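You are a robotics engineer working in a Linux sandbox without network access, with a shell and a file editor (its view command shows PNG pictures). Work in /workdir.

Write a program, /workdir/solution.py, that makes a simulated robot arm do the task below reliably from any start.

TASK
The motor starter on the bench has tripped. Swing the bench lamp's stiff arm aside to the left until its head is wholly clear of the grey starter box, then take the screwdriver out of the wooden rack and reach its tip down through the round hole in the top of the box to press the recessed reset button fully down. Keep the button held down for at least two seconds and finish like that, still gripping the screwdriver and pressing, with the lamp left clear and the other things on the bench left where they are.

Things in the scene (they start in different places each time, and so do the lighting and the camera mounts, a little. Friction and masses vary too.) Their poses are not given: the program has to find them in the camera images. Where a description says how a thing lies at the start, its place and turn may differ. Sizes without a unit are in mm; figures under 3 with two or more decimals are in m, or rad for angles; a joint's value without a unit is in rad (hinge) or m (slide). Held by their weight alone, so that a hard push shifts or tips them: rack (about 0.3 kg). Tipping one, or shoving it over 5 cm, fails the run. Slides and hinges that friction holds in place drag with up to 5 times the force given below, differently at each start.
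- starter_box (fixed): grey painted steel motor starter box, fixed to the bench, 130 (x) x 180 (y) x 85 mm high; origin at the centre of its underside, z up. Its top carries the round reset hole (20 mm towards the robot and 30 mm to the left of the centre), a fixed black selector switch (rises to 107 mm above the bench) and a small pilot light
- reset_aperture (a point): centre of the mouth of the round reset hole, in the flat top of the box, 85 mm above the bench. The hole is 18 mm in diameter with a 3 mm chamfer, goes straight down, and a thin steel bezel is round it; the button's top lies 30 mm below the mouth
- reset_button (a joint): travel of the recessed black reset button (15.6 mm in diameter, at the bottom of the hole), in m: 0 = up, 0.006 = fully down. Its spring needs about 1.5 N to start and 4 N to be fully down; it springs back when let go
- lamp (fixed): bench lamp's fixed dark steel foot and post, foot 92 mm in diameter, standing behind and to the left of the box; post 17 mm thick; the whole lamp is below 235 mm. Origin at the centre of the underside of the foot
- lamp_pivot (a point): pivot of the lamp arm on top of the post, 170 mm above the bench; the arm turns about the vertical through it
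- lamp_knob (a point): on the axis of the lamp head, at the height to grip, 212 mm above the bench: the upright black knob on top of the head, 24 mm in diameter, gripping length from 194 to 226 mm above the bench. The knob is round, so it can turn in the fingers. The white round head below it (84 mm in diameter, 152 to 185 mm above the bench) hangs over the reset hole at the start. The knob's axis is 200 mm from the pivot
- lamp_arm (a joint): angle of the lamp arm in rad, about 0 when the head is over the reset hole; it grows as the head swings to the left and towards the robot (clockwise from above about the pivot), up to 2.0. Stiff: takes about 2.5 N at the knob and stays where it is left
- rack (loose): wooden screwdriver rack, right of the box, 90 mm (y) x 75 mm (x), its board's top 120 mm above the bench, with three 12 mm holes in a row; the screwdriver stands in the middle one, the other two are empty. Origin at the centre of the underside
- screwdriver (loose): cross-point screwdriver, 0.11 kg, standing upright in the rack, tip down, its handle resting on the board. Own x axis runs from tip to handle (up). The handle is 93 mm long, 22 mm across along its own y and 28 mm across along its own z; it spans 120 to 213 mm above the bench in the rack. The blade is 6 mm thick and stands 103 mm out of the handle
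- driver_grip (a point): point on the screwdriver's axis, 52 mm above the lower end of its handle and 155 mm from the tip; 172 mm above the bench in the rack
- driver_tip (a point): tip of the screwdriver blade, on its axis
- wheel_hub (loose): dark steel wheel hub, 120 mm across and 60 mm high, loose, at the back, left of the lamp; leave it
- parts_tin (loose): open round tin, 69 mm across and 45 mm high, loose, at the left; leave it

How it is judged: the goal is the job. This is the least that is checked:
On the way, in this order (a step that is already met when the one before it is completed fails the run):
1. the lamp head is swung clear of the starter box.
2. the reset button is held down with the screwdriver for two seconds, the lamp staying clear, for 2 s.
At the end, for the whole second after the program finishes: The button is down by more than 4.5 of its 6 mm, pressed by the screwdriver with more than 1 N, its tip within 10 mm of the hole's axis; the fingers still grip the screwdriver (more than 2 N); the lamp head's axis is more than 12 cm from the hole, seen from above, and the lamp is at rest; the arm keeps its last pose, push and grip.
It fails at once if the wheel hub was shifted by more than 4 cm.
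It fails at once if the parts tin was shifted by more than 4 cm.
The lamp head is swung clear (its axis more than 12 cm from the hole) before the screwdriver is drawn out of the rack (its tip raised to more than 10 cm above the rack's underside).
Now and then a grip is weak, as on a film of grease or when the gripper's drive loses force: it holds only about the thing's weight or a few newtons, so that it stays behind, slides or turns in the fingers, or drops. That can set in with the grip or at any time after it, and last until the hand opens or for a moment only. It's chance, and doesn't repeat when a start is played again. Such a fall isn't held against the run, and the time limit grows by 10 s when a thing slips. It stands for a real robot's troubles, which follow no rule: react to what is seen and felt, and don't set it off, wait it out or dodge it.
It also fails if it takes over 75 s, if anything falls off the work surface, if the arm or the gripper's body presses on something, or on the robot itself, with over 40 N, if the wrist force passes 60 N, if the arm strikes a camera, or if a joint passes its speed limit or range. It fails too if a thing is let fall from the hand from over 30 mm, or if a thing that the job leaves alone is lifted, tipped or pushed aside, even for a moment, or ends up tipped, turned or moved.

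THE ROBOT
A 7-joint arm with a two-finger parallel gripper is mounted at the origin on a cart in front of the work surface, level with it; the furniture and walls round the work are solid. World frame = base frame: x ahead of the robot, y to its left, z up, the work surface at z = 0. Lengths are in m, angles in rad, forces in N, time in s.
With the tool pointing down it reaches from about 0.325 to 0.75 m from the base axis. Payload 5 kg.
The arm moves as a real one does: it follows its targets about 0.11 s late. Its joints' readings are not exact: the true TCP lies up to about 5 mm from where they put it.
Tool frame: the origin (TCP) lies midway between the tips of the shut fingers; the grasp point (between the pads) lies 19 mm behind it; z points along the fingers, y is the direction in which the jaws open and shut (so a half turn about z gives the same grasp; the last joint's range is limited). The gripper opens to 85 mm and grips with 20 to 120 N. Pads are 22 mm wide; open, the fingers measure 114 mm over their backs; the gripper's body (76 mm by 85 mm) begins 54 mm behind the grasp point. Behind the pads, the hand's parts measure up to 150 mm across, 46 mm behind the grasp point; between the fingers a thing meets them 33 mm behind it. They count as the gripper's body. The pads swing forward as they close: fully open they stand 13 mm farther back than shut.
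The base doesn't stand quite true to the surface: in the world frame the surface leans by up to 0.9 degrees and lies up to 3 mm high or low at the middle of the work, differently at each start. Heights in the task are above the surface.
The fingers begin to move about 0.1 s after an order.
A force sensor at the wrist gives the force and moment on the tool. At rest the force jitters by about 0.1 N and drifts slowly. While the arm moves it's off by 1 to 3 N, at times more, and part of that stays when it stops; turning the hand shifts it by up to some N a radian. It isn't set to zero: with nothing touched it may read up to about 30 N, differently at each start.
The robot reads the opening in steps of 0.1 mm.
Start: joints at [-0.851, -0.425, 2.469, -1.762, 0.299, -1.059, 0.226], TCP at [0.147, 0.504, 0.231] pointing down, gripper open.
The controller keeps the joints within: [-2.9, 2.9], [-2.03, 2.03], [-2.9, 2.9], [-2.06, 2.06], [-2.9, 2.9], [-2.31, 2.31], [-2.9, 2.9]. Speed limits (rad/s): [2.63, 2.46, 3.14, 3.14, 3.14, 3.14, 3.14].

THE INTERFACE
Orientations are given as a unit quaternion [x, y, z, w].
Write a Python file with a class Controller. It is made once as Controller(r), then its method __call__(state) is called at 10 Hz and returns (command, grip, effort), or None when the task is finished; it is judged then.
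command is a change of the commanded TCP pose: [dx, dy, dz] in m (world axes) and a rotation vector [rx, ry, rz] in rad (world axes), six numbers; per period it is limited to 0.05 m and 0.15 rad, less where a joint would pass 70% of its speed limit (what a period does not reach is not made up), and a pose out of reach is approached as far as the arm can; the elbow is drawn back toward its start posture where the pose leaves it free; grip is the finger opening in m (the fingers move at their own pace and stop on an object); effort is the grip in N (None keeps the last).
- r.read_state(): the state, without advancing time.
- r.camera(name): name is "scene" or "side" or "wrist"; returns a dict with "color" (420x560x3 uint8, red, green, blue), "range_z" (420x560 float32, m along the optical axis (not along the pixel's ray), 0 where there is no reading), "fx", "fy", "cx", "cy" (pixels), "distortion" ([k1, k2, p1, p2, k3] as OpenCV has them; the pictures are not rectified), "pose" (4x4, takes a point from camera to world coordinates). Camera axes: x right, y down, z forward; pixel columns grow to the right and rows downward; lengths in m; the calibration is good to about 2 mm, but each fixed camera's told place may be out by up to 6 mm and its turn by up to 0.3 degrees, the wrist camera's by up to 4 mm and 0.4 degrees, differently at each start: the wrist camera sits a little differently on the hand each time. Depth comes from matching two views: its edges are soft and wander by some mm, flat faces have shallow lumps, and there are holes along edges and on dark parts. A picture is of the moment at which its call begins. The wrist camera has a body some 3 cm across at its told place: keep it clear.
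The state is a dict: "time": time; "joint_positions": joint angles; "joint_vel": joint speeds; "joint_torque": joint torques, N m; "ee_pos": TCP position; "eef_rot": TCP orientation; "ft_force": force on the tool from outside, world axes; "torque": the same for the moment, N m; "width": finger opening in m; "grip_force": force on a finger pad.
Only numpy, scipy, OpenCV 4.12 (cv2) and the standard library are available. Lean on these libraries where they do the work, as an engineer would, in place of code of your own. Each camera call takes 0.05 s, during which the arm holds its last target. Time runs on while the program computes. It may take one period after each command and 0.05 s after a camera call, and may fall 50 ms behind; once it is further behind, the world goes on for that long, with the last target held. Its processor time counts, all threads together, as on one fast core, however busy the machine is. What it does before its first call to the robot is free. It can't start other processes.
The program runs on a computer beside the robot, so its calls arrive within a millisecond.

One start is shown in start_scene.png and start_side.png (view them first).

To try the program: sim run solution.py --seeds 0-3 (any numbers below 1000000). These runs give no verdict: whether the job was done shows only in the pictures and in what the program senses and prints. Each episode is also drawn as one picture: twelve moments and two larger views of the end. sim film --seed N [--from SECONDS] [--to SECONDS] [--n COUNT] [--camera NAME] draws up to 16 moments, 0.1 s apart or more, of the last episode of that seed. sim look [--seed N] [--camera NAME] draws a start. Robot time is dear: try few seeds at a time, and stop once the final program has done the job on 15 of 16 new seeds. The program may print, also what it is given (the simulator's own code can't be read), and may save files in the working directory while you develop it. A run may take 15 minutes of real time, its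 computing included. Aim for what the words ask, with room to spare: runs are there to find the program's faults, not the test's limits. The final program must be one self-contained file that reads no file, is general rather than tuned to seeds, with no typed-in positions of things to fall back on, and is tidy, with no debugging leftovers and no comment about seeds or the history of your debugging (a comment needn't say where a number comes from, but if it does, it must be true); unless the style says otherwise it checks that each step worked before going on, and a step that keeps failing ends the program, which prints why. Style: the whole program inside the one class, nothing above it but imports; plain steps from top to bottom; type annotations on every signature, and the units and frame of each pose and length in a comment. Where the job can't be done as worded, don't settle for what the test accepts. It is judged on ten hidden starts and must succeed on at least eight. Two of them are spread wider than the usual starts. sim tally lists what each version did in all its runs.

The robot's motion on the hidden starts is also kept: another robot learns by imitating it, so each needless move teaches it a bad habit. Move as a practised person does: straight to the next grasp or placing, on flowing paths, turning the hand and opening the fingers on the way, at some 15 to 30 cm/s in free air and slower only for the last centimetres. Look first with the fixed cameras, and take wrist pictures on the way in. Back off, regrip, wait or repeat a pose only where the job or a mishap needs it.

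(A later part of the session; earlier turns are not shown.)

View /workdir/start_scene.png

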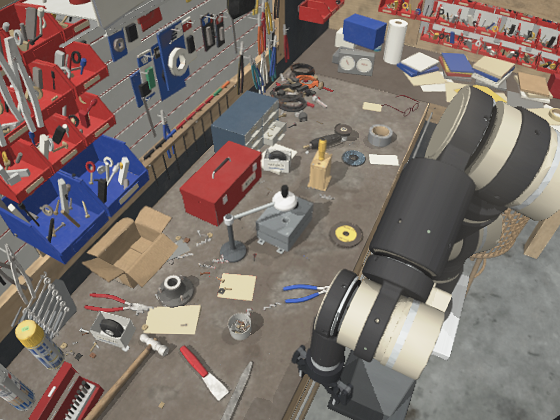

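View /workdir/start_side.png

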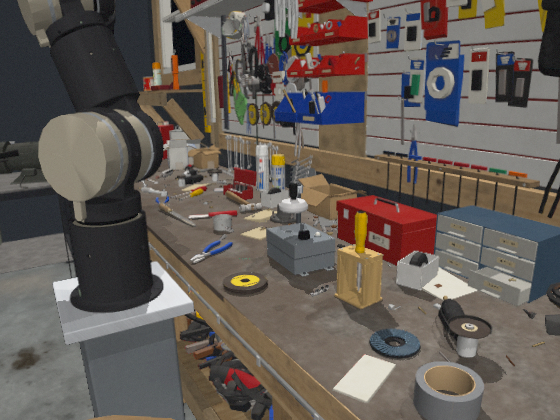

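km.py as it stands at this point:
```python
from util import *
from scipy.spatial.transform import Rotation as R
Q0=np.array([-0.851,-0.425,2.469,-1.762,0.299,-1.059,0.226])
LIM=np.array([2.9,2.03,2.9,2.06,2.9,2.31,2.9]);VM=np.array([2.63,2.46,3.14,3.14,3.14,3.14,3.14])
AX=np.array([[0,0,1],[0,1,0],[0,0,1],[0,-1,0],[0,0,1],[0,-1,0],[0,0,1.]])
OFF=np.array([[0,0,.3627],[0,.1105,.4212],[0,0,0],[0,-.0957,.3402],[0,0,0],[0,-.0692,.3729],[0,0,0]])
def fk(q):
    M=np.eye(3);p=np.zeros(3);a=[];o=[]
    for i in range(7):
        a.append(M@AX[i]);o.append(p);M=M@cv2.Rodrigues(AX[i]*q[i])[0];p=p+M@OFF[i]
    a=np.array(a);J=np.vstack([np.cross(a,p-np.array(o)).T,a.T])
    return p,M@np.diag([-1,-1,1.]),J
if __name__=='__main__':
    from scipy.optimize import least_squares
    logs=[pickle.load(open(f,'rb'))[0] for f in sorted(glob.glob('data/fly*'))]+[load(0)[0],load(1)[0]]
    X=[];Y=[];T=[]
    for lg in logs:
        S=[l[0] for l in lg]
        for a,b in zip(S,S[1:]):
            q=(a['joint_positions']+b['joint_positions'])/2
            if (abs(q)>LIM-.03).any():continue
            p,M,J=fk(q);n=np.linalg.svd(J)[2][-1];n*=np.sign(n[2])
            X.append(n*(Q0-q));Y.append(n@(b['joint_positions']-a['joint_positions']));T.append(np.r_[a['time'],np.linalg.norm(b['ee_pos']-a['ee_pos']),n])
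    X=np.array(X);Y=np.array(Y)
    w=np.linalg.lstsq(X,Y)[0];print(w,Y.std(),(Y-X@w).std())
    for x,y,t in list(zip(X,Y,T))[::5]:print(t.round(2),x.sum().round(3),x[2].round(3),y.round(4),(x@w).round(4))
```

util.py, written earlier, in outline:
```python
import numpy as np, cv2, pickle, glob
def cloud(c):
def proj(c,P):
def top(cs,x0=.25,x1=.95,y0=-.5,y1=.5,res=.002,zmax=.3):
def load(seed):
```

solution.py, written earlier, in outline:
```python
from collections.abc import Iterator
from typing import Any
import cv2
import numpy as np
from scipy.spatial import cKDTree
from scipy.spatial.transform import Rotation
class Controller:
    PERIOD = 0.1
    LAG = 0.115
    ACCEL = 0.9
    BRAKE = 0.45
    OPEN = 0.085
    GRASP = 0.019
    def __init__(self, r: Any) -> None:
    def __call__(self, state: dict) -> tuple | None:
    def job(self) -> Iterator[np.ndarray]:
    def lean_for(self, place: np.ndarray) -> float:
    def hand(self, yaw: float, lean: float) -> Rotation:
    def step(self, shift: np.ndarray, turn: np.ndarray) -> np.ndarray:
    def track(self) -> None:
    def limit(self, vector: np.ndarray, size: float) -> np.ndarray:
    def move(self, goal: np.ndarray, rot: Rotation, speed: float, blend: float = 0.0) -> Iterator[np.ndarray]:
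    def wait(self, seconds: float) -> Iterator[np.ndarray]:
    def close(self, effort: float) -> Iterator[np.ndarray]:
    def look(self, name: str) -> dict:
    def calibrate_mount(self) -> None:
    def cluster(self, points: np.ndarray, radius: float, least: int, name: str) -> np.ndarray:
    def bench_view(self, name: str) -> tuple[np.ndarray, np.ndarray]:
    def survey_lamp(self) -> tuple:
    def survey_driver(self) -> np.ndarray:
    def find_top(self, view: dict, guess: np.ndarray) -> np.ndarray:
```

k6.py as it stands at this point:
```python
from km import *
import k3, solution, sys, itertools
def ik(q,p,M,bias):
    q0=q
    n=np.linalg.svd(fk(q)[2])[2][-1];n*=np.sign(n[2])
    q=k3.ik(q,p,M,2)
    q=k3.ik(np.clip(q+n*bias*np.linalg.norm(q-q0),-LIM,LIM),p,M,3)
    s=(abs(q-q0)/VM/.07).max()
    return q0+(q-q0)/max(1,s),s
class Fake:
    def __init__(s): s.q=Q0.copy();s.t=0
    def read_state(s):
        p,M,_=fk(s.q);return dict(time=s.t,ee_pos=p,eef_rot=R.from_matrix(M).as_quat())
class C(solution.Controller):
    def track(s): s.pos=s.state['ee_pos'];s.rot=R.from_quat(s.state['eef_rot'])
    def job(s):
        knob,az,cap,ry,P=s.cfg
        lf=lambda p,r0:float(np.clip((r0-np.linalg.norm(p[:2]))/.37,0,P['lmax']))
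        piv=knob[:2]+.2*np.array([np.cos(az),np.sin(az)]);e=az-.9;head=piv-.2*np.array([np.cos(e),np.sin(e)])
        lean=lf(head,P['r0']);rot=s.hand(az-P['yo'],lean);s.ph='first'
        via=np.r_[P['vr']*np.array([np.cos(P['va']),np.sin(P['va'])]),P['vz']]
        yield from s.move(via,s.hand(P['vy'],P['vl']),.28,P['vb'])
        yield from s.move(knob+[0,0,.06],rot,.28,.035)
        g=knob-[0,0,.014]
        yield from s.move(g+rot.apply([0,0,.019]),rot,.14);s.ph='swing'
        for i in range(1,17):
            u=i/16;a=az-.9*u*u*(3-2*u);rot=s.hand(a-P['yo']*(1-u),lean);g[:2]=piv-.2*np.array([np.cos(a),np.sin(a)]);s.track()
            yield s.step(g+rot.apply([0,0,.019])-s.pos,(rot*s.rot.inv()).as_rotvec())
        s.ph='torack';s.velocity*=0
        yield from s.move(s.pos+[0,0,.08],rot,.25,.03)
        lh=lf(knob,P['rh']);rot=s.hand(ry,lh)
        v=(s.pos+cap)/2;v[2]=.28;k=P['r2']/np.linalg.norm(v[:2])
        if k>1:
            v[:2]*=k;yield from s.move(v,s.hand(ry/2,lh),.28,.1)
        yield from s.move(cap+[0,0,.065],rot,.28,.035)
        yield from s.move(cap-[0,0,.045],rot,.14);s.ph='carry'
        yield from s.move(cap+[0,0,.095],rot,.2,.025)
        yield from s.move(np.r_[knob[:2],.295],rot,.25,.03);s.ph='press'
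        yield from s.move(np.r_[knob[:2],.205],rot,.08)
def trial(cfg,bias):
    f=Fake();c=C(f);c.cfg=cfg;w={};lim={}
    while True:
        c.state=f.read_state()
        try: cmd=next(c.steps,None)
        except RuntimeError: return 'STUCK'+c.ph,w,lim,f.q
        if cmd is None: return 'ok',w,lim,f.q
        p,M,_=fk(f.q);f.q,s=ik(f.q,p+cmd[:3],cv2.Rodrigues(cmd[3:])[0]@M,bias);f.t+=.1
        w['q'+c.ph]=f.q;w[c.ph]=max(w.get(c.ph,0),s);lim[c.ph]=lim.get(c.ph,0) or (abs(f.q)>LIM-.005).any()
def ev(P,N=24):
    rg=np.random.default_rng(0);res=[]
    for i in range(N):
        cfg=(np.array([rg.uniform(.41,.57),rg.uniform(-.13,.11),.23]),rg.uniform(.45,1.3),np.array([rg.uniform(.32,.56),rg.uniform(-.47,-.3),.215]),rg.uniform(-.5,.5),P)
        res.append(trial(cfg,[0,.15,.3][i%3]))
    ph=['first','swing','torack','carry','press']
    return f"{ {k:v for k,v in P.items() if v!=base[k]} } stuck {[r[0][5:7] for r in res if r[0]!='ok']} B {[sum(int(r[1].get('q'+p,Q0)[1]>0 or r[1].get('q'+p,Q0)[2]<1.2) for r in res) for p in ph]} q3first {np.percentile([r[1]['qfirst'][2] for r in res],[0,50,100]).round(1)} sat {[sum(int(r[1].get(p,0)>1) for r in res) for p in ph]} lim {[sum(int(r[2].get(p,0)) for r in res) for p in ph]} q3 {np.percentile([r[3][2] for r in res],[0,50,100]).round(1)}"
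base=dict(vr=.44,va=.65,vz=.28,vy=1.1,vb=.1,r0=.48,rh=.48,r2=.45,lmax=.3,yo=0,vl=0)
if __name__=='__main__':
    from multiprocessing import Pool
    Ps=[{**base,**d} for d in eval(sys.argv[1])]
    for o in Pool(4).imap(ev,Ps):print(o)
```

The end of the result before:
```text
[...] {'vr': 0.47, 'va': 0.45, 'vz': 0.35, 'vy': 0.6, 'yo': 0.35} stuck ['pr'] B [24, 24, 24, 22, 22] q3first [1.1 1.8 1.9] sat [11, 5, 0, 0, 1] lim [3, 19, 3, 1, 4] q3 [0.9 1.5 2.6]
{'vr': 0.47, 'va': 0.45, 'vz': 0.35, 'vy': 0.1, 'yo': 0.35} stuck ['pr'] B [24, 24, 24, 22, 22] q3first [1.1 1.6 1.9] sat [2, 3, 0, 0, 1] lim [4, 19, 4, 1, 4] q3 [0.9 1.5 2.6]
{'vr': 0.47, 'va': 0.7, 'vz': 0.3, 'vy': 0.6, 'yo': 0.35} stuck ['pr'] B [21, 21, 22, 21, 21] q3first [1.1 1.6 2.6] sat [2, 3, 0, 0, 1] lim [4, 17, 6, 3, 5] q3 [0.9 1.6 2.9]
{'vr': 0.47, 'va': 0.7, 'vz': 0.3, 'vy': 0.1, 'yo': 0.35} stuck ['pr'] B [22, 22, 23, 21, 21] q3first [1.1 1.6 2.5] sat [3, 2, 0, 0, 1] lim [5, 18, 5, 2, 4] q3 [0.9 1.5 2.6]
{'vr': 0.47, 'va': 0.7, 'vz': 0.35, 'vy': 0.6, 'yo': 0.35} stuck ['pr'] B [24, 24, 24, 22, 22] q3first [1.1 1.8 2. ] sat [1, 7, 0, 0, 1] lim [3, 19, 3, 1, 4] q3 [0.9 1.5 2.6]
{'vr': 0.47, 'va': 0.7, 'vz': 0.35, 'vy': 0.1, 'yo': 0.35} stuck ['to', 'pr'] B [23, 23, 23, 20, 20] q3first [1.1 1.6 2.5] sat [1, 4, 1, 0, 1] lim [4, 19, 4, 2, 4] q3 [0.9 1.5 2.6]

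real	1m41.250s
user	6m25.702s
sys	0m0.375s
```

```bash
cd /workdir; python3 - <<'E'
s=open('k6.py').read()
s=s.replace("lean=lf(head,P['r0'])","lean=lf(knob,P['r0'])")
s=s.replace("rot=s.hand(a-P['yo']*(1-u),lean);g[:2]=piv-.2*np.array([np.cos(a),np.sin(a)]);","g[:2]=piv-.2*np.array([np.cos(a),np.sin(a)]);rot=s.hand(a-P['yo']*(1-u),lf(g,P['r0']));")
s=s.replace("lh=lf(knob,P['rh']);","lh=min(lf(knob,P['rh']),max(0,(P['rm']-np.linalg.norm(cap[:2]))/.37));").replace("vl=0)","vl=0,rm=.75)").replace("N=24","N=36")
s=s.replace("base=dict(vr=.44,va=.65,vz=.28,vy=1.1","base=dict(vr=.47,va=.55,vz=.33,vy=.5").replace("lmax=.3,yo=0","lmax=.45,yo=.3")
open('k6.py','w').write(s)
E
export OMP_NUM_THREADS=1; time python3 k6.py "[dict(r0=a,rh=b,r2=c,vr=v,vz=z) for a,b in((.52,.5),(.55,.53)) for c in (.3,.45) for v,z in((.47,.33),(.48,.31),(.485,.34))]"
```

```text
{'r0': 0.52, 'rh': 0.5, 'r2': 0.3} stuck ['to', 'pr', 'pr', 'pr', 'pr'] B [36, 36, 33, 32, 32] q3first [1.3 1.8 2. ] sat [1, 0, 3, 0, 5] lim [8, 12, 8, 8, 13] q3 [1.1 2.  2.9]
{'vr': 0.48, 'vz': 0.31, 'r0': 0.52, 'rh': 0.5, 'r2': 0.3} stuck ['to', 'pr', 'to', 'to', 'pr'] B [32, 32, 32, 30, 30] q3first [1.4 1.7 2.6] sat [1, 0, 1, 0, 3] lim [5, 9, 9, 6, 11] q3 [1.1 1.9 2.9]
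{'vr': 0.485, 'vz': 0.34, 'r0': 0.52, 'rh': 0.5, 'r2': 0.3} stuck ['to', 'pr', 'to', 'pr'] B [33, 33, 33, 31, 31] q3first [1.4 1.6 2.6] sat [2, 0, 0, 0, 2] lim [4, 8, 7, 6, 11] q3 [1.1 1.9 2.9]
{'r0': 0.52, 'rh': 0.5} stuck ['pr', 'to', 'pr', 'pr'] B [36, 36, 35, 33, 33] q3first [1.3 1.8 2. ] sat [1, 0, 4, 0, 4] lim [8, 12, 7, 6, 12] q3 [1.1 1.9 2.9]
{'vr': 0.48, 'vz': 0.31, 'r0': 0.52, 'rh': 0.5} stuck ['pr', 'to', 'to', 'pr'] B [32, 32, 32, 31, 31] q3first [1.4 1.7 2.6] sat [1, 0, 3, 0, 3] lim [5, 9, 10, 5, 11] q3 [1.1 1.8 2.9]
{'vr': 0.485, 'vz': 0.34, 'r0': 0.52, 'rh': 0.5} stuck ['pr', 'to', 'pr'] B [33, 33, 33, 32, 32] q3first [1.4 1.6 2.6] sat [2, 0, 2, 0, 3] lim [4, 8, 9, 5, 11] q3 [1.1 1.8 2.9]
{'r0': 0.55, 'rh': 0.53, 'r2': 0.3} stuck ['to'] B [35, 35, 35, 34, 34] q3first [1.3 1.8 2.6] sat [2, 0, 2, 2, 0] lim [1, 2, 10, 10, 1] q3 [1.1 2.1 2.9]
{'vr': 0.48, 'vz': 0.31, 'r0': 0.55, 'rh': 0.53, 'r2': 0.3} stuck ['to', 'to', 'to', 'to'] B [28, 28, 29, 28, 28] q3first [1.4 1.7 2.7] sat [3, 0, 2, 2, 0] lim [1, 2, 13, 11, 1] q3 [1.2 2.  2.9]
{'vr': 0.485, 'vz': 0.34, 'r0': 0.55, 'rh': 0.53, 'r2': 0.3} stuck ['to', 'to', 'to', 'to'] B [31, 31, 31, 30, 30] q3first [1.4 1.7 2.7] sat [2, 0, 2, 0, 0] lim [1, 2, 9, 7, 1] q3 [1.2 1.9 2.9]
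{'r0': 0.55, 'rh': 0.53} stuck ['to'] B [35, 35, 34, 33, 33] q3first [1.3 1.8 2.6] sat [2, 0, 4, 2, 0] lim [1, 2, 10, 10, 1] q3 [1.1 2.1 2.9]
{'vr': 0.48, 'vz': 0.31, 'r0': 0.55, 'rh': 0.53} stuck ['to', 'to', 'to'] B [28, 28, 29, 29, 29] q3first [1.4 1.7 2.7] sat [3, 0, 6, 2, 0] lim [1, 2, 14, 11, 1] q3 [1.2 1.9 2.9]
{'vr': 0.485, 'vz': 0.34, 'r0': 0.55, 'rh': 0.53} stuck ['to', 'to', 'to'] B [31, 31, 31, 31, 31] q3first [1.4 1.7 2.7] sat [2, 0, 6, 0, 0] lim [1, 2, 10, 7, 1] q3 [1.2 1.9 2.9]

real	1m53.059s
user	7m14.725s
sys	0m0.412s
```

```bash
cd /workdir; cat > k7.py <<'E'
from km import *
logs=[pickle.load(open(f,'rb'))[0] for f in sorted(glob.glob('data/fly*'))]+[load(0)[0][:78],load(1)[0]]
for m in(.1,.2,.3,.4,.5):
  X=[];Y=[]
  for lg in logs:
    S=[l[0] for l in lg]
    for i in range(0,len(S)-4,2):
        if any((abs(s['joint_positions'])>LIM-.008).any() for s in S[max(0,i-2):i+6]):continue
        x=0;y=0
        for a,b in zip(S[i:i+4],S[i+1:i+5]):
            q=(a['joint_positions']+b['joint_positions'])/2;n=np.linalg.svd(fk(q)[2])[2][-1];n*=np.sign(n[2])
            l=-np.sign(q)*np.maximum(0,abs(q)-LIM+m)
            x=x+np.r_[n*(Q0-q),(n*l)[[0,3]]];y+=n@(b['joint_positions']-a['joint_positions'])
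        X.append(x);Y.append(y)
  X=np.array(X);Y=np.array(Y);w=np.linalg.lstsq(X,Y)[0];print(m,w,Y.std(),(Y-X@w).std())
E
python3 k7.py
```

```text
0.1 [0.0009 0.0052 0.0277 0.0858 0.0494 0.0283 0.0003 1.6424 2.2849] 0.0312102460707229 0.02168394571172563
0.2 [ 0.0055 -0.0412  0.032   0.1406  0.08    0.1001  0.007   0.7902  0.9113] 0.0312102460707229 0.02117933760327628
0.3 [ 0.0082 -0.0767  0.0368  0.1002  0.1024  0.1418  0.0097  0.467   0.6596] 0.0312102460707229 0.02180960087925957
0.4 [ 0.006  -0.0977  0.0375  0.2041  0.1193  0.1724  0.0074  0.3945  0.3598] 0.0312102460707229 0.023864061035698655
0.5 [ 0.002  -0.0913  0.0322  0.3289  0.1107  0.1743  0.0035  0.3271  0.1305] 0.0312102460707229 0.02527143742192692
```

```bash
cd /workdir; python3 - <<'E'
s=open('k6.py').read()
s=s.replace("n*bias*np.linalg.norm(q-q0)","n*np.clip(n@(WT[bias]*(Q0-q0))-.6*n@(np.sign(q0)*np.maximum(0,abs(q0)-LIM+.2)),-.04,.04)").replace("[0,.15,.3][i%3]","i%3")
s=s.replace("def ik(","WT=np.array([[0,.03,.03,.03,.03,.03,0],[0,.055,.055,.055,.055,.055,0],[.001,.005,.028,.086,.05,.028,0]])\ndef ik(",1)
open('k6.py','w').write(s)
E
export OMP_NUM_THREADS=1; time python3 k6.py "[dict(r0=a,rh=b,r2=c,vr=v,vz=z) for a,b,c in((.50,.5,.3),(.53,.51,.3),(.53,.51,.45)) for v,z in((.45,.33),(.47,.33),(.46,.30),(.46,.35))]"
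```

```text
{'vr': 0.45, 'r0': 0.5, 'rh': 0.5, 'r2': 0.3} stuck [] B [36, 36, 36, 33, 33] q3first [1.4 1.5 1.6] sat [0, 0, 0, 0, 0] lim [6, 10, 3, 1, 0] q3 [1.5 1.6 2.4]
{'r0': 0.5, 'rh': 0.5, 'r2': 0.3} stuck [] B [36, 36, 36, 33, 33] q3first [1.4 1.6 1.6] sat [0, 0, 0, 0, 0] lim [8, 14, 3, 1, 0] q3 [1.5 1.6 2.4]
{'vr': 0.46, 'vz': 0.3, 'r0': 0.5, 'rh': 0.5, 'r2': 0.3} stuck [] B [36, 36, 36, 33, 33] q3first [1.4 1.6 1.6] sat [1, 0, 0, 0, 0] lim [9, 14, 3, 1, 0] q3 [1.5 1.6 2.4]
{'vr': 0.46, 'vz': 0.35, 'r0': 0.5, 'rh': 0.5, 'r2': 0.3} stuck [] B [36, 36, 36, 33, 33] q3first [1.4 1.5 1.6] sat [0, 0, 0, 0, 0] lim [6, 11, 3, 1, 0] q3 [1.5 1.6 2.4]
{'vr': 0.45, 'r0': 0.53, 'rh': 0.51, 'r2': 0.3} stuck [] B [36, 36, 36, 34, 34] q3first [1.4 1.5 1.6] sat [0, 0, 0, 0, 0] lim [0, 1, 3, 1, 0] q3 [1.5 1.6 2.4]
{'r0': 0.53, 'rh': 0.51, 'r2': 0.3} stuck [] B [36, 36, 36, 34, 34] q3first [1.5 1.6 1.7] sat [0, 0, 0, 0, 0] lim [1, 1, 3, 1, 0] q3 [1.5 1.6 2.4]
{'vr': 0.46, 'vz': 0.3, 'r0': 0.53, 'rh': 0.51, 'r2': 0.3} stuck [] B [36, 36, 36, 34, 34] q3first [1.5 1.6 1.7] sat [2, 0, 0, 0, 0] lim [1, 1, 3, 1, 0] q3 [1.5 1.6 2.4]
{'vr': 0.46, 'vz': 0.35, 'r0': 0.53, 'rh': 0.51, 'r2': 0.3} stuck [] B [36, 36, 36, 34, 34] q3first [1.4 1.5 1.6] sat [0, 0, 0, 0, 0] lim [0, 1, 3, 1, 0] q3 [1.5 1.6 2.4]
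{'vr': 0.45, 'r0': 0.53, 'rh': 0.51} stuck [] B [36, 36, 36, 34, 34] q3first [1.4 1.5 1.6] sat [0, 0, 0, 0, 0] lim [0, 1, 3, 1, 0] q3 [1.5 1.6 2.3]
{'r0': 0.53, 'rh': 0.51} stuck [] B [36, 36, 36, 34, 34] q3first [1.5 1.6 1.7] sat [0, 0, 0, 0, 0] lim [1, 1, 3, 1, 0] q3 [1.5 1.6 2.3]
{'vr': 0.46, 'vz': 0.3, 'r0': 0.53, 'rh': 0.51} stuck [] B [36, 36, 36, 34, 34] q3first [1.5 1.6 1.7] sat [2, 0, 0, 0, 0] lim [1, 1, 3, 1, 0] q3 [1.5 1.6 2.3]
{'vr': 0.46, 'vz': 0.35, 'r0': 0.53, 'rh': 0.51} stuck [] B [36, 36, 36, 34, 34] q3first [1.4 1.5 1.6] sat [0, 0, 0, 0, 0] lim [0, 1, 3, 1, 0] q3 [1.5 1.6 2.3]

real	1m48.065s
user	6m53.494s
sys	0m0.296s
```

```bash
cd /workdir; cp solution.py v1.py.bak; cat > solution.py <<'E'
from collections.abc import Generator, Iterator
from typing import Any

import cv2
import numpy as np
from scipy.spatial import cKDTree
from scipy.spatial.transform import Rotation


class Controller:
    """Swings the lamp aside, fetches the screwdriver and holds the reset button down.

    Lengths are in m, angles in rad, forces in N and times in s. Positions and rotations
    are in the world frame unless a comment says tool frame. Each step is a generator
    that yields one motion command per period.
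    """

    PERIOD = 0.1  # s between commands
    LAG = 0.115  # s by which the arm trails its target
    ACCEL, BRAKE = 0.9, 0.45  # m/s^2 at the TCP
    FAST, SLOW = 0.28, 0.14  # m/s in free air and on a final approach
    OPEN = 0.085  # m, full finger opening
    PAD = 0.019  # m from the grasp point to the TCP
    HAND = 0.37  # m from the wrist to the TCP
    LAMP_ARM, HEAD_RADIUS = 0.2, 0.042  # m
    HANDLE, DRIVER = 0.097, 0.2  # m from the screwdriver's cap to the handle's end and to the tip
    GRIP_DEPTH = 0.027  # m from the cap to the grasp point

    class Mishap(RuntimeError):
        """A step did not work, but may be tried again."""

    def __init__(self, r: Any) -> None:
        self.robot = r
        self.state = r.read_state()
        self.pos = np.array(self.state["ee_pos"])  # commanded TCP position, m
        self.rot = Rotation.from_quat(self.state["eef_rot"])  # commanded tool orientation
        self.velocity, self.spin = np.zeros(3), np.zeros(3)  # commanded, m/s and rad/s
        self.sent: list[tuple[float, np.ndarray]] = []  # the last few commands and their times
        self.grip, self.effort = self.OPEN, 40.0  # m, N
        self.idle_force = np.array(self.state["ft_force"])  # N, reading with nothing touched
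        self.holding = False
        self.rays: dict[str, np.ndarray] = {}  # per camera: each pixel's ray, camera frame
        self.mount = np.zeros(3)  # correction to the wrist camera's place, m, tool frame
        self.steps = self.job()

    def __call__(self, state: dict) -> tuple[np.ndarray, float, float] | None:
        self.state = state
        try:
            command = next(self.steps, None)
        except RuntimeError as reason:
            print(f"Stopped: {reason}.")
            return None
        if command is None:
            return None
        self.sent = self.sent[-3:] + [(self.robot.read_state()["time"], command)]
        return command, self.grip, self.effort

    # ---- The job ----

    def job(self) -> Iterator[np.ndarray]:
        self.calibrate_mount()
        knob, bearing = self.survey_lamp()
        cap = self.survey_driver()
        print('DBG coarse', knob, bearing, cap, self.mount)
        yield from self.leave_start()
        hole = yield from self.swing_lamp(knob, bearing)
        for _ in range(4):
            try:
                yield from self.take_driver(cap, hole)
                yield from self.press_button(hole)
                print("Done: the lamp is clear and the button is held down.")
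                return
            except self.Mishap as mishap:
                print(f"Mishap at {self.state['time']:.1f} s: {mishap}.")
                self.holding = False
                self.grip = self.OPEN
                yield from self.move(np.r_[self.pos[:2], max(self.pos[2], 0.28)], self.rot, self.SLOW)
                cap = self.survey_driver()
        raise RuntimeError("the screwdriver could not be brought onto the button")

    def leave_start(self) -> Iterator[np.ndarray]:
        """Swing in front of the base along a raised arc.

        Passing high and close to the base brings the shoulder forward, and only in that
        posture does the first joint have the range for the right side of the bench.
        """
        azimuth, radius, height = 0.55, 0.46, 0.33  # rad and m about the base axis
        via = np.array([radius * np.cos(azimuth), radius * np.sin(azimuth), height])
        yield from self.move(via, self.hand(azimuth, 0.0), self.FAST, blend=0.1)

    def swing_lamp(self, knob: np.ndarray, bearing: float) -> Generator[np.ndarray, None, np.ndarray]:
        """Swing the head clear of the box and return the mouth of the reset hole (m).

        `knob` is the top of the knob (m), `bearing` the direction from it to the pivot.
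        """
        rot = self.hand(bearing - 0.3, self.lean(knob))
        yield from self.move(knob + [0, 0, 0.06], rot, self.FAST, blend=0.035)
        yield from self.move(knob + [0, 0, 0.02], rot, self.SLOW, blend=0.03)
        view = self.look("wrist")
        knob = self.find_top(view, knob, "lamp knob")
        pivot = self.find_pivot(view, knob, bearing)
        box, hole = self.find_box(view, knob)
        print('DBG knob', knob, pivot, hole)
        for _ in range(3):
            start = np.arctan2(*(pivot - knob)[1::-1])
            clear = [a for a in start - np.arange(0.1, 1.6, 0.02) if self.is_clear(self.knob_at(pivot, a), box, hole, 0.04)]
            if not clear:
                raise RuntimeError("no angle of the lamp arm clears the box")
            yield from self.lead_knob(pivot, start, clear[0])
            knob = self.find_top(self.look("wrist"), self.knob_at(pivot, clear[0]), "lamp knob")
            print('DBG swing', start, start - clear[0], knob - self.knob_at(pivot, clear[0]), -cv2.pointPolygonTest(box, tuple(knob[:2]), True) - .042, np.linalg.norm((knob - hole)[:2]))
            if self.is_clear(knob, box, hole, 0.015):
                return hole
            print("Mishap: the lamp did not come all the way.")
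        raise RuntimeError("the lamp head is still not clear of the box")

    def lead_knob(self, pivot: np.ndarray, start: float, end: float) -> Iterator[np.ndarray]:
        """Lead the knob round the pivot (m, at knob-top height) between two bearings, then let go.

        The fingers close round the knob without clamping it: it has to turn and slide
        between the pads, or the rigid lamp and the stiff arm would fight each other.
        """
        def pose(share: float) -> tuple[np.ndarray, Rotation]:
            bearing = start + (end - start) * share
            grasp = self.knob_at(pivot, bearing) - [0, 0, 0.013]
            rot = self.hand(bearing - 0.3 * (1 - share), self.lean(grasp))
            return grasp + rot.apply([0, 0, self.PAD]), rot

        self.grip, self.effort = 0.055, 40.0
        yield from self.move(*pose(0.0), self.SLOW)
        self.grip = 0.028
        yield from self.wait(0.1)
        periods = max(8, round((start - end) * self.LAMP_ARM / (0.11 * self.PERIOD)))
        for time in np.arange(1, periods + 1) / periods:
            if np.linalg.norm(self.state["ft_force"] - self.idle_force) > 38:
                break
            goal, rot = pose(time * time * (3 - 2 * time))
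            yield self.step(goal - self.pos, (rot * self.rot.inv()).as_rotvec())
        self.grip = self.OPEN
        yield from self.wait(0.1)
        yield from self.move(self.pos + [0, 0, 0.085], self.rot, self.FAST, blend=0.025)

    def take_driver(self, cap: np.ndarray, hole: np.ndarray) -> Iterator[np.ndarray]:
        """Grip the handle from above and draw the blade out of the rack. `cap` is the handle's top (m)."""
        lean = min(self.lean(hole), max(0.0, (0.75 - np.linalg.norm(cap[:2])) / self.HAND))
        rot = self.hand(0.0, lean)
        yield from self.move(cap + [0, 0, 0.065], rot, self.FAST, blend=0.09)
        rot = self.hand(self.find_rack_yaw(self.look("wrist"), cap), lean)
        yield from self.move(cap + [0, 0, 0.065], rot, self.FAST, blend=0.035)
        yield from self.move(cap + [0, 0, 0.02], rot, self.SLOW, blend=0.03)
        cap = self.find_top(self.look("wrist"), cap, "screwdriver")
        self.grip = 0.05
        grasp = cap - [0, 0, self.GRIP_DEPTH] + rot.apply([0, 0, self.PAD])
        yield from self.move(grasp, rot, self.SLOW)
        yield from self.close()
        print('DBG cap', cap, rot.as_euler('xyz'), self.state['width'], self.state['grip_force'], self.state['joint_positions'])
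        yield from self.move(grasp + [0, 0, 0.145], rot, 0.22, blend=0.035)
        print('DBG lifted', self.find_cap(self.look("wrist")))

    def press_button(self, hole: np.ndarray) -> Iterator[np.ndarray]:
        """Carry the screwdriver to the hole (m), go down it and hold the button down."""
        axis = self.rot.inv().apply([0, 0, -1])  # tool frame
        tip = axis * (self.DRIVER - self.GRIP_DEPTH) - [0, 0, self.PAD]  # m, tool frame
        for height, speed, blend in ((0.06, self.FAST, 0.06), (0.06, self.FAST, 0.025), (0.025, 0.1, 0.02)):
            rot = self.upright(axis)
            yield from self.move(hole + [0, 0, height] - rot.apply(tip), rot, speed, blend)
            if blend != 0.025:
                view = self.look("wrist")
                tip, axis = self.find_tip(view)
                hole = self.find_hole(view, hole)
                print('DBG tip', tip, axis, 'hole', hole)
        rot = self.upright(axis)
        yield from self.move(hole + [0, 0, 0.004] - rot.apply(tip), rot, 0.1, blend=0.002)

        free = [self.state["ft_force"]]
        held = 0.0
        for _ in range(250):
            self.check_grip()
            depth = hole[2] - (self.state["ee_pos"] + rot.apply(tip))[2]
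            if depth < -0.002:
                free.append(self.state["ft_force"])
            force = self.state["ft_force"] - np.median(free, axis=0)
            if depth < 0.018 and force[2] > 6:
                raise RuntimeError("the tip missed the hole")
            held = held + self.PERIOD if force[2] > 6.5 else 0.0
            if held > 2.5 and force[2] > 9:
                print('DBG end', depth, force, self.state['width'], self.state['grip_force'], self.find_cap(self.look("wrist")), self.state['joint_positions'])
                return
            speed = 0.022 if depth < 0.02 else np.interp(force[2], [1, 2.5, 4.5, 11, 15, 35], [0.012, 0.007, 0.003, 0, 0, -0.004])
            give = 0.0004 * (force[:2] - self.limit(force[:2], 3.0))  # m/s, away from the hole's wall
            yield self.step(np.r_[give, -speed] * self.PERIOD, np.zeros(3))
        raise RuntimeError("the button could not be held down")

    # ---- Geometry ----

    def hand(self, yaw: float, lean: float) -> Rotation:
        """Tool pointing down, camera side towards `yaw`, wrist leaning that way about the jaw axis."""
        return Rotation.from_euler("xyz", [np.pi, lean, yaw])

    def lean(self, place: np.ndarray) -> float:
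        """Outward lean that keeps the elbow off its limit when the hand works at `place` (m)."""
        return float(np.clip((0.52 - np.linalg.norm(place[:2])) / self.HAND, 0.0, 0.45))

    def upright(self, axis: np.ndarray) -> Rotation:
        """The nearest tool orientation in which `axis` (tool frame) points straight down."""
        return Rotation.align_vectors([0, 0, -1], self.rot.apply(axis))[0] * self.rot

    def knob_at(self, pivot: np.ndarray, bearing: float) -> np.ndarray:
        """Where the knob is (m) when the pivot (m) lies in the direction `bearing` from it."""
        return pivot - self.LAMP_ARM * np.array([np.cos(bearing), np.sin(bearing), 0])

    def is_clear(self, knob: np.ndarray, box: np.ndarray, hole: np.ndarray, margin: float) -> bool:
        """Whether, seen from above, the whole head is outside the box's outline and far from the hole (all m)."""
        gap = -cv2.pointPolygonTest(box, tuple(knob[:2]), True) - self.HEAD_RADIUS
        return gap > margin and np.linalg.norm((knob - hole)[:2]) > 0.12 + margin

    def limit(self, vector: np.ndarray, size: float) -> np.ndarray:
        return vector * min(1.0, size / max(np.linalg.norm(vector), 1e-9))

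    # ---- Motion ----

    def step(self, shift: np.ndarray, turn: np.ndarray) -> np.ndarray:
        """One command: a shift (m) and a rotation vector (rad), world axes."""
        self.pos = self.pos + shift
        self.rot = Rotation.from_rotvec(turn) * self.rot
        self.velocity, self.spin = shift / self.PERIOD, turn / self.PERIOD
        return np.r_[shift, turn]

    def track(self) -> None:
        """Draw the commanded pose towards what the arm really took on: it drops what it cannot reach."""
        pending = np.zeros(6)
        for time, command in self.sent:
            pending += command * np.clip(1 - (self.state["time"] - self.LAG - time) / self.PERIOD, 0, 1)
        rot = Rotation.from_rotvec(pending[3:]) * Rotation.from_quat(self.state["eef_rot"])
        self.pos = self.pos + 0.25 * (self.state["ee_pos"] + pending[:3] - self.pos)
        self.rot = Rotation.from_rotvec(0.25 * (rot * self.rot.inv()).as_rotvec()) * self.rot

    def move(self, goal: np.ndarray, rot: Rotation, speed: float, blend: float = 0.0) -> Iterator[np.ndarray]:
        """Take the TCP to `goal` (m); within `blend` (m) of it, flow on into the next move."""
        dt = self.PERIOD
        for _ in range(60):
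            self.check_grip()
            self.track()
            gap, twist = goal - self.pos, (rot * self.rot.inv()).as_rotvec()
            distance, angle = np.linalg.norm(gap), np.linalg.norm(twist)
            if distance < max(blend, 0.001) and (blend > 0 or angle < 0.01):
                return
            pace = min(speed, np.sqrt(2 * self.BRAKE * distance + (self.BRAKE * dt / 2) ** 2) - self.BRAKE * dt / 2)
            velocity = self.velocity + self.limit(self.limit(gap / dt, pace) - self.velocity, self.ACCEL * dt)
            rate = min(1.2, 2 * np.sqrt(angle), angle / max((distance - blend) / speed, dt))
            spin = self.spin + self.limit(self.limit(twist / dt, rate) - self.spin, 4.0 * dt)
            yield self.step(velocity * dt, spin * dt)
        raise RuntimeError("the arm cannot reach its goal")

    def wait(self, seconds: float) -> Iterator[np.ndarray]:
        for _ in range(round(seconds / self.PERIOD)):
            yield self.step(np.zeros(3), np.zeros(3))

    def close(self) -> Iterator[np.ndarray]:
        """Close on the screwdriver's handle and check that it is between the pads."""
        self.grip, self.effort = 0.0, 80.0
        yield from self.wait(0.2)
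        for _ in range(10):
            before = self.state["width"]
            yield from self.wait(0.1)
            if abs(self.state["width"] - before) < 0.001:
                break
        self.holding = True
        self.check_grip()

    def check_grip(self) -> None:
        if self.holding and self.state["width"] < 0.016:
            raise self.Mishap("the screwdriver is not in the fingers")

    # ---- Vision ----

    def look(self, name: str) -> dict:
        """A picture as rows of world points (m) with their colours; for the wrist also in the tool frame."""
        arm = self.robot.read_state()
        picture = self.robot.camera(name)
        depth, pose = picture["range_z"], np.array(picture["pose"])
        if name not in self.rays:
            matrix = np.array([[picture["fx"], 0, picture["cx"]], [0, picture["fy"], picture["cy"]], [0, 0, 1]])
            pixels = np.indices(depth.shape, np.float32)[::-1].reshape(2, -1).T.reshape(-1, 1, 2)
            flat = cv2.undistortPoints(pixels, matrix, np.array(picture["distortion"])).reshape(*depth.shape, 2)
            self.rays[name] = np.dstack([flat, np.ones_like(depth)])
        tool = Rotation.from_quat(arm["eef_rot"]).as_matrix()
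        if name == "wrist":
            pose[:3, 3] += tool @ self.mount
        valid = np.flatnonzero(depth > 0)
        points = cv2.transform(self.rays[name] * depth[..., None], pose[:3])
        local = cv2.transform(points, np.c_[tool.T, -tool.T @ arm["ee_pos"]])
        hsv = cv2.cvtColor(picture["color"], cv2.COLOR_RGB2HSV)
        view = {key: image.reshape(-1, 3).take(valid, axis=0) for key, image in (("points", points), ("local", local), ("hsv", hsv))}
        return view | {"eye": pose[:3, 3]}

    def calibrate_mount(self) -> None:
        """Correct the wrist camera's told place by where it sees the open pads."""
        x, y, z = self.look("wrist")["local"].T  # m, tool frame
        pads = (abs(x) < 0.03) & (abs(y) > 0.025) & (abs(y) < 0.07) & (z > -0.045) & (z < 0)
        left, right = pads & (y > 0), pads & (y < 0)
        if min(left.sum(), right.sum()) > 200:
            near_edge = np.percentile(x[pads], 85)
            self.mount = np.array([0.0097 - near_edge, -(np.median(y[left]) + np.median(y[right])) / 2, 0])

    def cluster(self, points: np.ndarray, radius: float, least: int, name: str) -> np.ndarray:
        """The densest group of at least `least` points within `radius` (m) of a vertical line."""
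        if len(points) >= least:
            flat = points[:, :2]
            sample = flat[:: 1 + len(flat) // 400]
            centre = sample[cKDTree(sample).query_ball_point(sample, radius, return_length=True).argmax()]
            for _ in range(4):
                near = points[np.linalg.norm(flat - centre, axis=1) < radius]
                centre = near[:, :2].mean(axis=0)
            if len(near) >= least:
                return near
        raise self.Mishap(f"cannot see the {name}")

    def around(self, view: dict, centre: np.ndarray, radius: float, band: float) -> np.ndarray:
        """World points within `radius` of `centre` sideways and `band` in height (all m), less the open hand."""
        level = np.flatnonzero(abs(view["points"][:, 2] - centre[2]) < band)
        points, local = view["points"][level], view["local"][level]
        hand = (local[:, 2] < -0.045) | ((local[:, 2] < 0) & (abs(local[:, 1]) > 0.024))
        return points[~hand & (np.linalg.norm(points[:, :2] - centre[:2], axis=1) < radius)]

    def is_yellow(self, hsv: np.ndarray) -> np.ndarray:
        return (hsv[:, 0] > 18) & (hsv[:, 0] < 32) & (hsv[:, 1] > 150)

    def bench_view(self, name: str) -> tuple[np.ndarray, np.ndarray]:
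        """A fixed camera's points (m) and colours within reach, scaled to put the bench at z = 0."""
        view = self.look(name)
        points, eye = view["points"], view["eye"]
        keep = (points[:, 0] > 0.25) & (np.hypot(points[:, 0], points[:, 1]) < 0.82) & (points[:, 2] < 0.26)
        points = points[keep]
        bench = np.median(points[abs(points[:, 2]) < 0.025, 2])
        return eye + (points - eye) * eye[2] / (eye[2] - bench), view["hsv"][keep]

    def survey_lamp(self) -> tuple[np.ndarray, float]:
        """Roughly, the top of the lamp's knob (m) and the direction from it to the pivot."""
        points, hsv = self.bench_view("scene")
        lamp = (points[:, 2] > 0.15) & (points[:, 2] < 0.2) & (hsv[:, 1] < 70)
        head = self.cluster(points[lamp & (hsv[:, 2] > 110)], 0.045, 60, "lamp head")
        centre = np.percentile(head[:, :2], [3, 97], axis=0).mean(axis=0)
        offset = points[lamp] - np.r_[centre, 0]
        ring = abs(np.hypot(offset[:, 0], offset[:, 1]) - self.LAMP_ARM) < 0.03
        x, y, _ = self.cluster(offset[ring & (offset[:, 1] > 0)], 0.02, 8, "lamp post").mean(axis=0)
        return np.r_[centre, 0.23], float(np.arctan2(y, x))

    def survey_driver(self) -> np.ndarray:
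        """Roughly, the top of the screwdriver's handle (m) as it stands in the rack."""
        points, hsv = self.bench_view("side")
        standing = self.is_yellow(hsv) & (points[:, 2] > 0.135) & (points[:, 1] < 0)
        return np.r_[self.cluster(points[standing], 0.025, 30, "screwdriver")[:, :2].mean(axis=0), 0.217]

    def find_top(self, view: dict, guess: np.ndarray, name: str) -> np.ndarray:
        """Centre of the flat top (m) of the upright knob or handle near `guess` (m)."""
        points = self.cluster(self.around(view, guess, 0.04, 0.02), 0.018, 80, name)
        top = np.percentile(points[:, 2], 90)
        return points[points[:, 2] > top - 0.0025].mean(axis=0)

    def find_pivot(self, view: dict, knob: np.ndarray, bearing: float) -> np.ndarray:
        """The pivot's axis at the height of the knob's top (m), from the line of the lamp's arm."""
        offset = self.around(view, knob - [0, 0, 0.057], 0.17, 0.01) - knob
        angles = np.arctan2(offset[:, 1], offset[:, 0])
        arm = (np.hypot(offset[:, 0], offset[:, 1]) > 0.07) & (abs(angles - bearing) < 0.3)
        if arm.sum() > 50:
            bearing = np.median(angles[arm])
        return knob + self.LAMP_ARM * np.array([np.cos(bearing), np.sin(bearing), 0])

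    def find_face(self, view: dict, centre: np.ndarray, radius: float, name: str) -> tuple[np.ndarray, float]:
        """Points (m) of the level rectangular face near `centre` (m), and its yaw within 45 degrees."""
        points = self.around(view, centre, radius, 0.015)
        cell = 0.002  # m
        mask = np.zeros((round(2 * radius / cell) + 1,) * 2, np.uint8)
        if len(points) > 300:
            points = points[abs(points[:, 2] - np.median(points[:, 2])) < 0.005]
            cells = tuple(((points[:, :2] - centre[:2] + radius) / cell).astype(int).T)
            mask[cells] = 1
            mask = cv2.morphologyEx(mask, cv2.MORPH_CLOSE, np.ones((3, 3)))
            mask = cv2.morphologyEx(mask, cv2.MORPH_OPEN, cv2.getStructuringElement(cv2.MORPH_ELLIPSE, (7, 7)))
        if mask.sum() < 300:
            raise self.Mishap(f"cannot see the {name}")
        points = points[mask[cells] > 0]
        angle = cv2.minAreaRect(points[:, :2].astype(np.float32))[2]
        return points, float(np.radians((angle + 45) % 90 - 45))

    def find_box(self, view: dict, knob: np.ndarray) -> tuple[np.ndarray, np.ndarray]:
        """The box's four corners seen from above (m) and the mouth of its hole (m)."""
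        lid, yaw = self.find_face(view, knob - [0, 0, 0.145], 0.17, "starter box")
        turn = Rotation.from_euler("z", yaw)
        x, y, z = turn.inv().apply(lid).T
        print('DBG box', yaw, np.ptp(x), np.ptp(y))
        centre = np.array([x.min() + 0.065, y.max() - 0.09, np.median(z)])  # by its near and left edges
        corners = turn.apply(centre + [[0.065, 0.09, 0], [0.065, -0.09, 0], [-0.065, -0.09, 0], [-0.065, 0.09, 0]])
        return corners[:, :2].astype(np.float32), turn.apply(centre + [-0.02, 0.03, 0])

    def find_rack_yaw(self, view: dict, cap: np.ndarray) -> float:
        """The rack's yaw, which puts the jaws across the handle's flats; 0 if its board is hidden."""
        try:
            return self.find_face(view, cap - [0, 0, self.HANDLE], 0.08, "rack")[1]
        except self.Mishap:
            return 0.0

    def find_hole(self, view: dict, guess: np.ndarray) -> np.ndarray:
        """Centre of the hole's mouth (m): where the rays that see below the lid cross it."""
        lid = np.median(self.around(view, guess, 0.04, 0.012)[:, 2])
        pit = self.around(view, np.r_[guess[:2], lid - 0.022], 0.03, 0.018)
        eye = view["eye"]
        mouth = eye + (pit - eye) * (lid - eye[2]) / (pit[:, 2:] - eye[2])
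        return self.cluster(mouth, 0.012, 40, "reset hole").mean(axis=0)

    def find_cap(self, view: dict) -> tuple[np.ndarray, np.ndarray]:
        """The held screwdriver's cap (m) and the rough direction of its handle, both in the tool frame."""
        between = np.flatnonzero(abs(view["local"][:, 1]) < 0.009)
        local, hsv = view["local"][between], view["hsv"][between]
        handle = local[self.is_yellow(hsv) & (np.linalg.norm(local, axis=1) < 0.09)]
        if len(handle) > 300:
            axis = np.linalg.eigh(np.cov(handle.T))[1][:, -1]
            axis *= np.sign(axis[2])
            top = handle[handle @ axis < np.percentile(handle @ axis, 5)].mean(axis=0)
            cap = local[(hsv[:, 1] < 110) & (abs((local - top) @ axis) < 0.005) & (np.linalg.norm(local - top, axis=1) < 0.022)]
            if len(cap) > 100:
                return np.median(cap, axis=0), axis
        raise self.Mishap("cannot see the screwdriver in the fingers")

    def find_tip(self, view: dict) -> tuple[np.ndarray, np.ndarray]:
        """The held screwdriver's tip (m) and its direction from cap to tip, both in the tool frame."""
        cap, axis = self.find_cap(view)
        offset = view["local"][abs(view["local"][:, 1]) < 0.03] - cap
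        offset = offset[abs(np.linalg.norm(offset, axis=1) - 0.152) < 0.03]
        for radius in (0.025, 0.008):
            blade = offset[np.linalg.norm(np.cross(offset, axis), axis=1) < radius]
            if len(blade) < 15:
                raise self.Mishap("cannot see the screwdriver's blade")
            axis = np.median(blade / np.linalg.norm(blade, axis=1, keepdims=True), axis=0)
            axis /= np.linalg.norm(axis)
        tip = cap + self.DRIVER * axis - [0.002, 0, 0]  # the camera sees the blade's near side
        return tip, (tip - cap) / np.linalg.norm(tip - cap)
E
cat > off.py <<'E'
from util import *
import solution, time
class Rb:
    def set(s,st,c): s.st=st;s.c=c
    def read_state(s): return s.st
    def camera(s,n): return s.c[n] if n in s.c else s.c
def mk(seed):
    log,im=load(seed);r=Rb();r.set(*im[0][1:]);c=solution.Controller(r);c.calibrate_mount()
    def view(i): r.set(*im[i][1:]);return c.look(im[i][0])
    return c,r,log,im,view
if __name__=='__main__':
  for f in sorted(glob.glob('data/start*')):
    d=pickle.load(open(f,'rb'));r=Rb();r.set(d['state'],d);c=solution.Controller(r);print(c.survey_lamp(),c.survey_driver())
  for sd,k in((0,[.49,-.098,.23]),(1,[.535,.044,.23])):
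    c,r,log,im,view=mk(sd);t=time.time();v=view(3);k=c.find_top(v,np.array(k),'k');print(k,c.find_pivot(v,k,1.),c.find_box(v,k)[1],time.time()-t)
  print(c.find_rack_yaw(view(6),np.array([.525,-.335,.217])),c.find_top(view(6),np.array([.525,-.335,.217]),''))
  for i in range(8,13):
    t=time.time();v=view(i);print(c.find_cap(v),c.find_tip(v),c.find_hole(v,np.array([.54,.045,.085])) if i>8 else 0,time.time()-t)
E
python3 off.py
```

```text
(array([0.5044, 0.0403, 0.23  ]), 0.8208933250606393) [ 0.5423 -0.3948  0.217 ]
(array([0.4901, 0.0076, 0.23  ]), 0.6968896762909311) [ 0.3368 -0.3529  0.217 ]
(array([ 0.4775, -0.0921,  0.23  ]), 0.9310197327803161) [ 0.498  -0.4465  0.217 ]
(array([0.533 , 0.0545, 0.23  ]), 0.9389110122594465) [ 0.5249 -0.3389  0.217 ]
(array([ 0.4726, -0.0764,  0.23  ]), 1.065382201175726) [ 0.3818 -0.4236  0.217 ]
(array([0.4645, 0.0768, 0.23  ]), 0.7820889818956128) [ 0.4643 -0.4142  0.217 ]
(array([ 0.4529, -0.056 ,  0.23  ]), 1.0278600088610144) [ 0.4145 -0.3727  0.217 ]
(array([ 0.4705, -0.0155,  0.23  ]), 0.5204812546915915) [ 0.5134 -0.3957  0.217 ]
DBG box 0.060464650738132814 0.1308096150272698 0.17965579561249306
[ 0.4901 -0.0984  0.2346] [0.5999 0.0687 0.2346] [ 0.4813 -0.1059  0.0892] 0.05018019676208496
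DBG box 0.061368244651239884 0.13071460728489653 0.18175316159313598
[0.5355 0.0438 0.2317] [0.6491 0.2083 0.2317] [0.5392 0.0417 0.0867] 0.03367781639099121
0.27837227255222613 [ 0.5264 -0.3307  0.2193]
(array([-0.0033,  0.    , -0.0416], dtype=float32), array([-0.0201,  0.0036,  0.9998])) (array([-0.0071,  0.0012,  0.1584]), array([-0.0188,  0.006 ,  0.9998])) 0 0.03991246223449707
(array([-0.0033,  0.    , -0.0416], dtype=float32), array([-0.019 ,  0.0032,  0.9998])) (array([-0.0072,  0.0015,  0.1584]), array([-0.0193,  0.0072,  0.9998])) [0.5423 0.0393 0.0892] 0.04200553894042969
(array([-0.0034, -0.    , -0.0416], dtype=float32), array([-0.0169,  0.0039,  0.9999])) (array([-0.007 ,  0.0012,  0.1584]), array([-0.018 ,  0.0061,  0.9998])) [0.5423 0.0413 0.0881] 0.04422736167907715
(array([-0.0034, -0.    , -0.0416], dtype=float32), array([-0.0138,  0.0045,  0.9999])) (array([-0.0065,  0.0011,  0.1584]), array([-0.0151,  0.0057,  0.9999])) [0.5421 0.0418 0.0877] 0.04166078567504883
(array([-0.0034,  0.    , -0.0415], dtype=float32), array([-0.0135,  0.0016,  0.9999])) (array([-0.007 ,  0.001 ,  0.1585]), array([-0.0182,  0.0048,  0.9998])) [0.5429 0.0423 0.0875] 0.04252338409423828
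```

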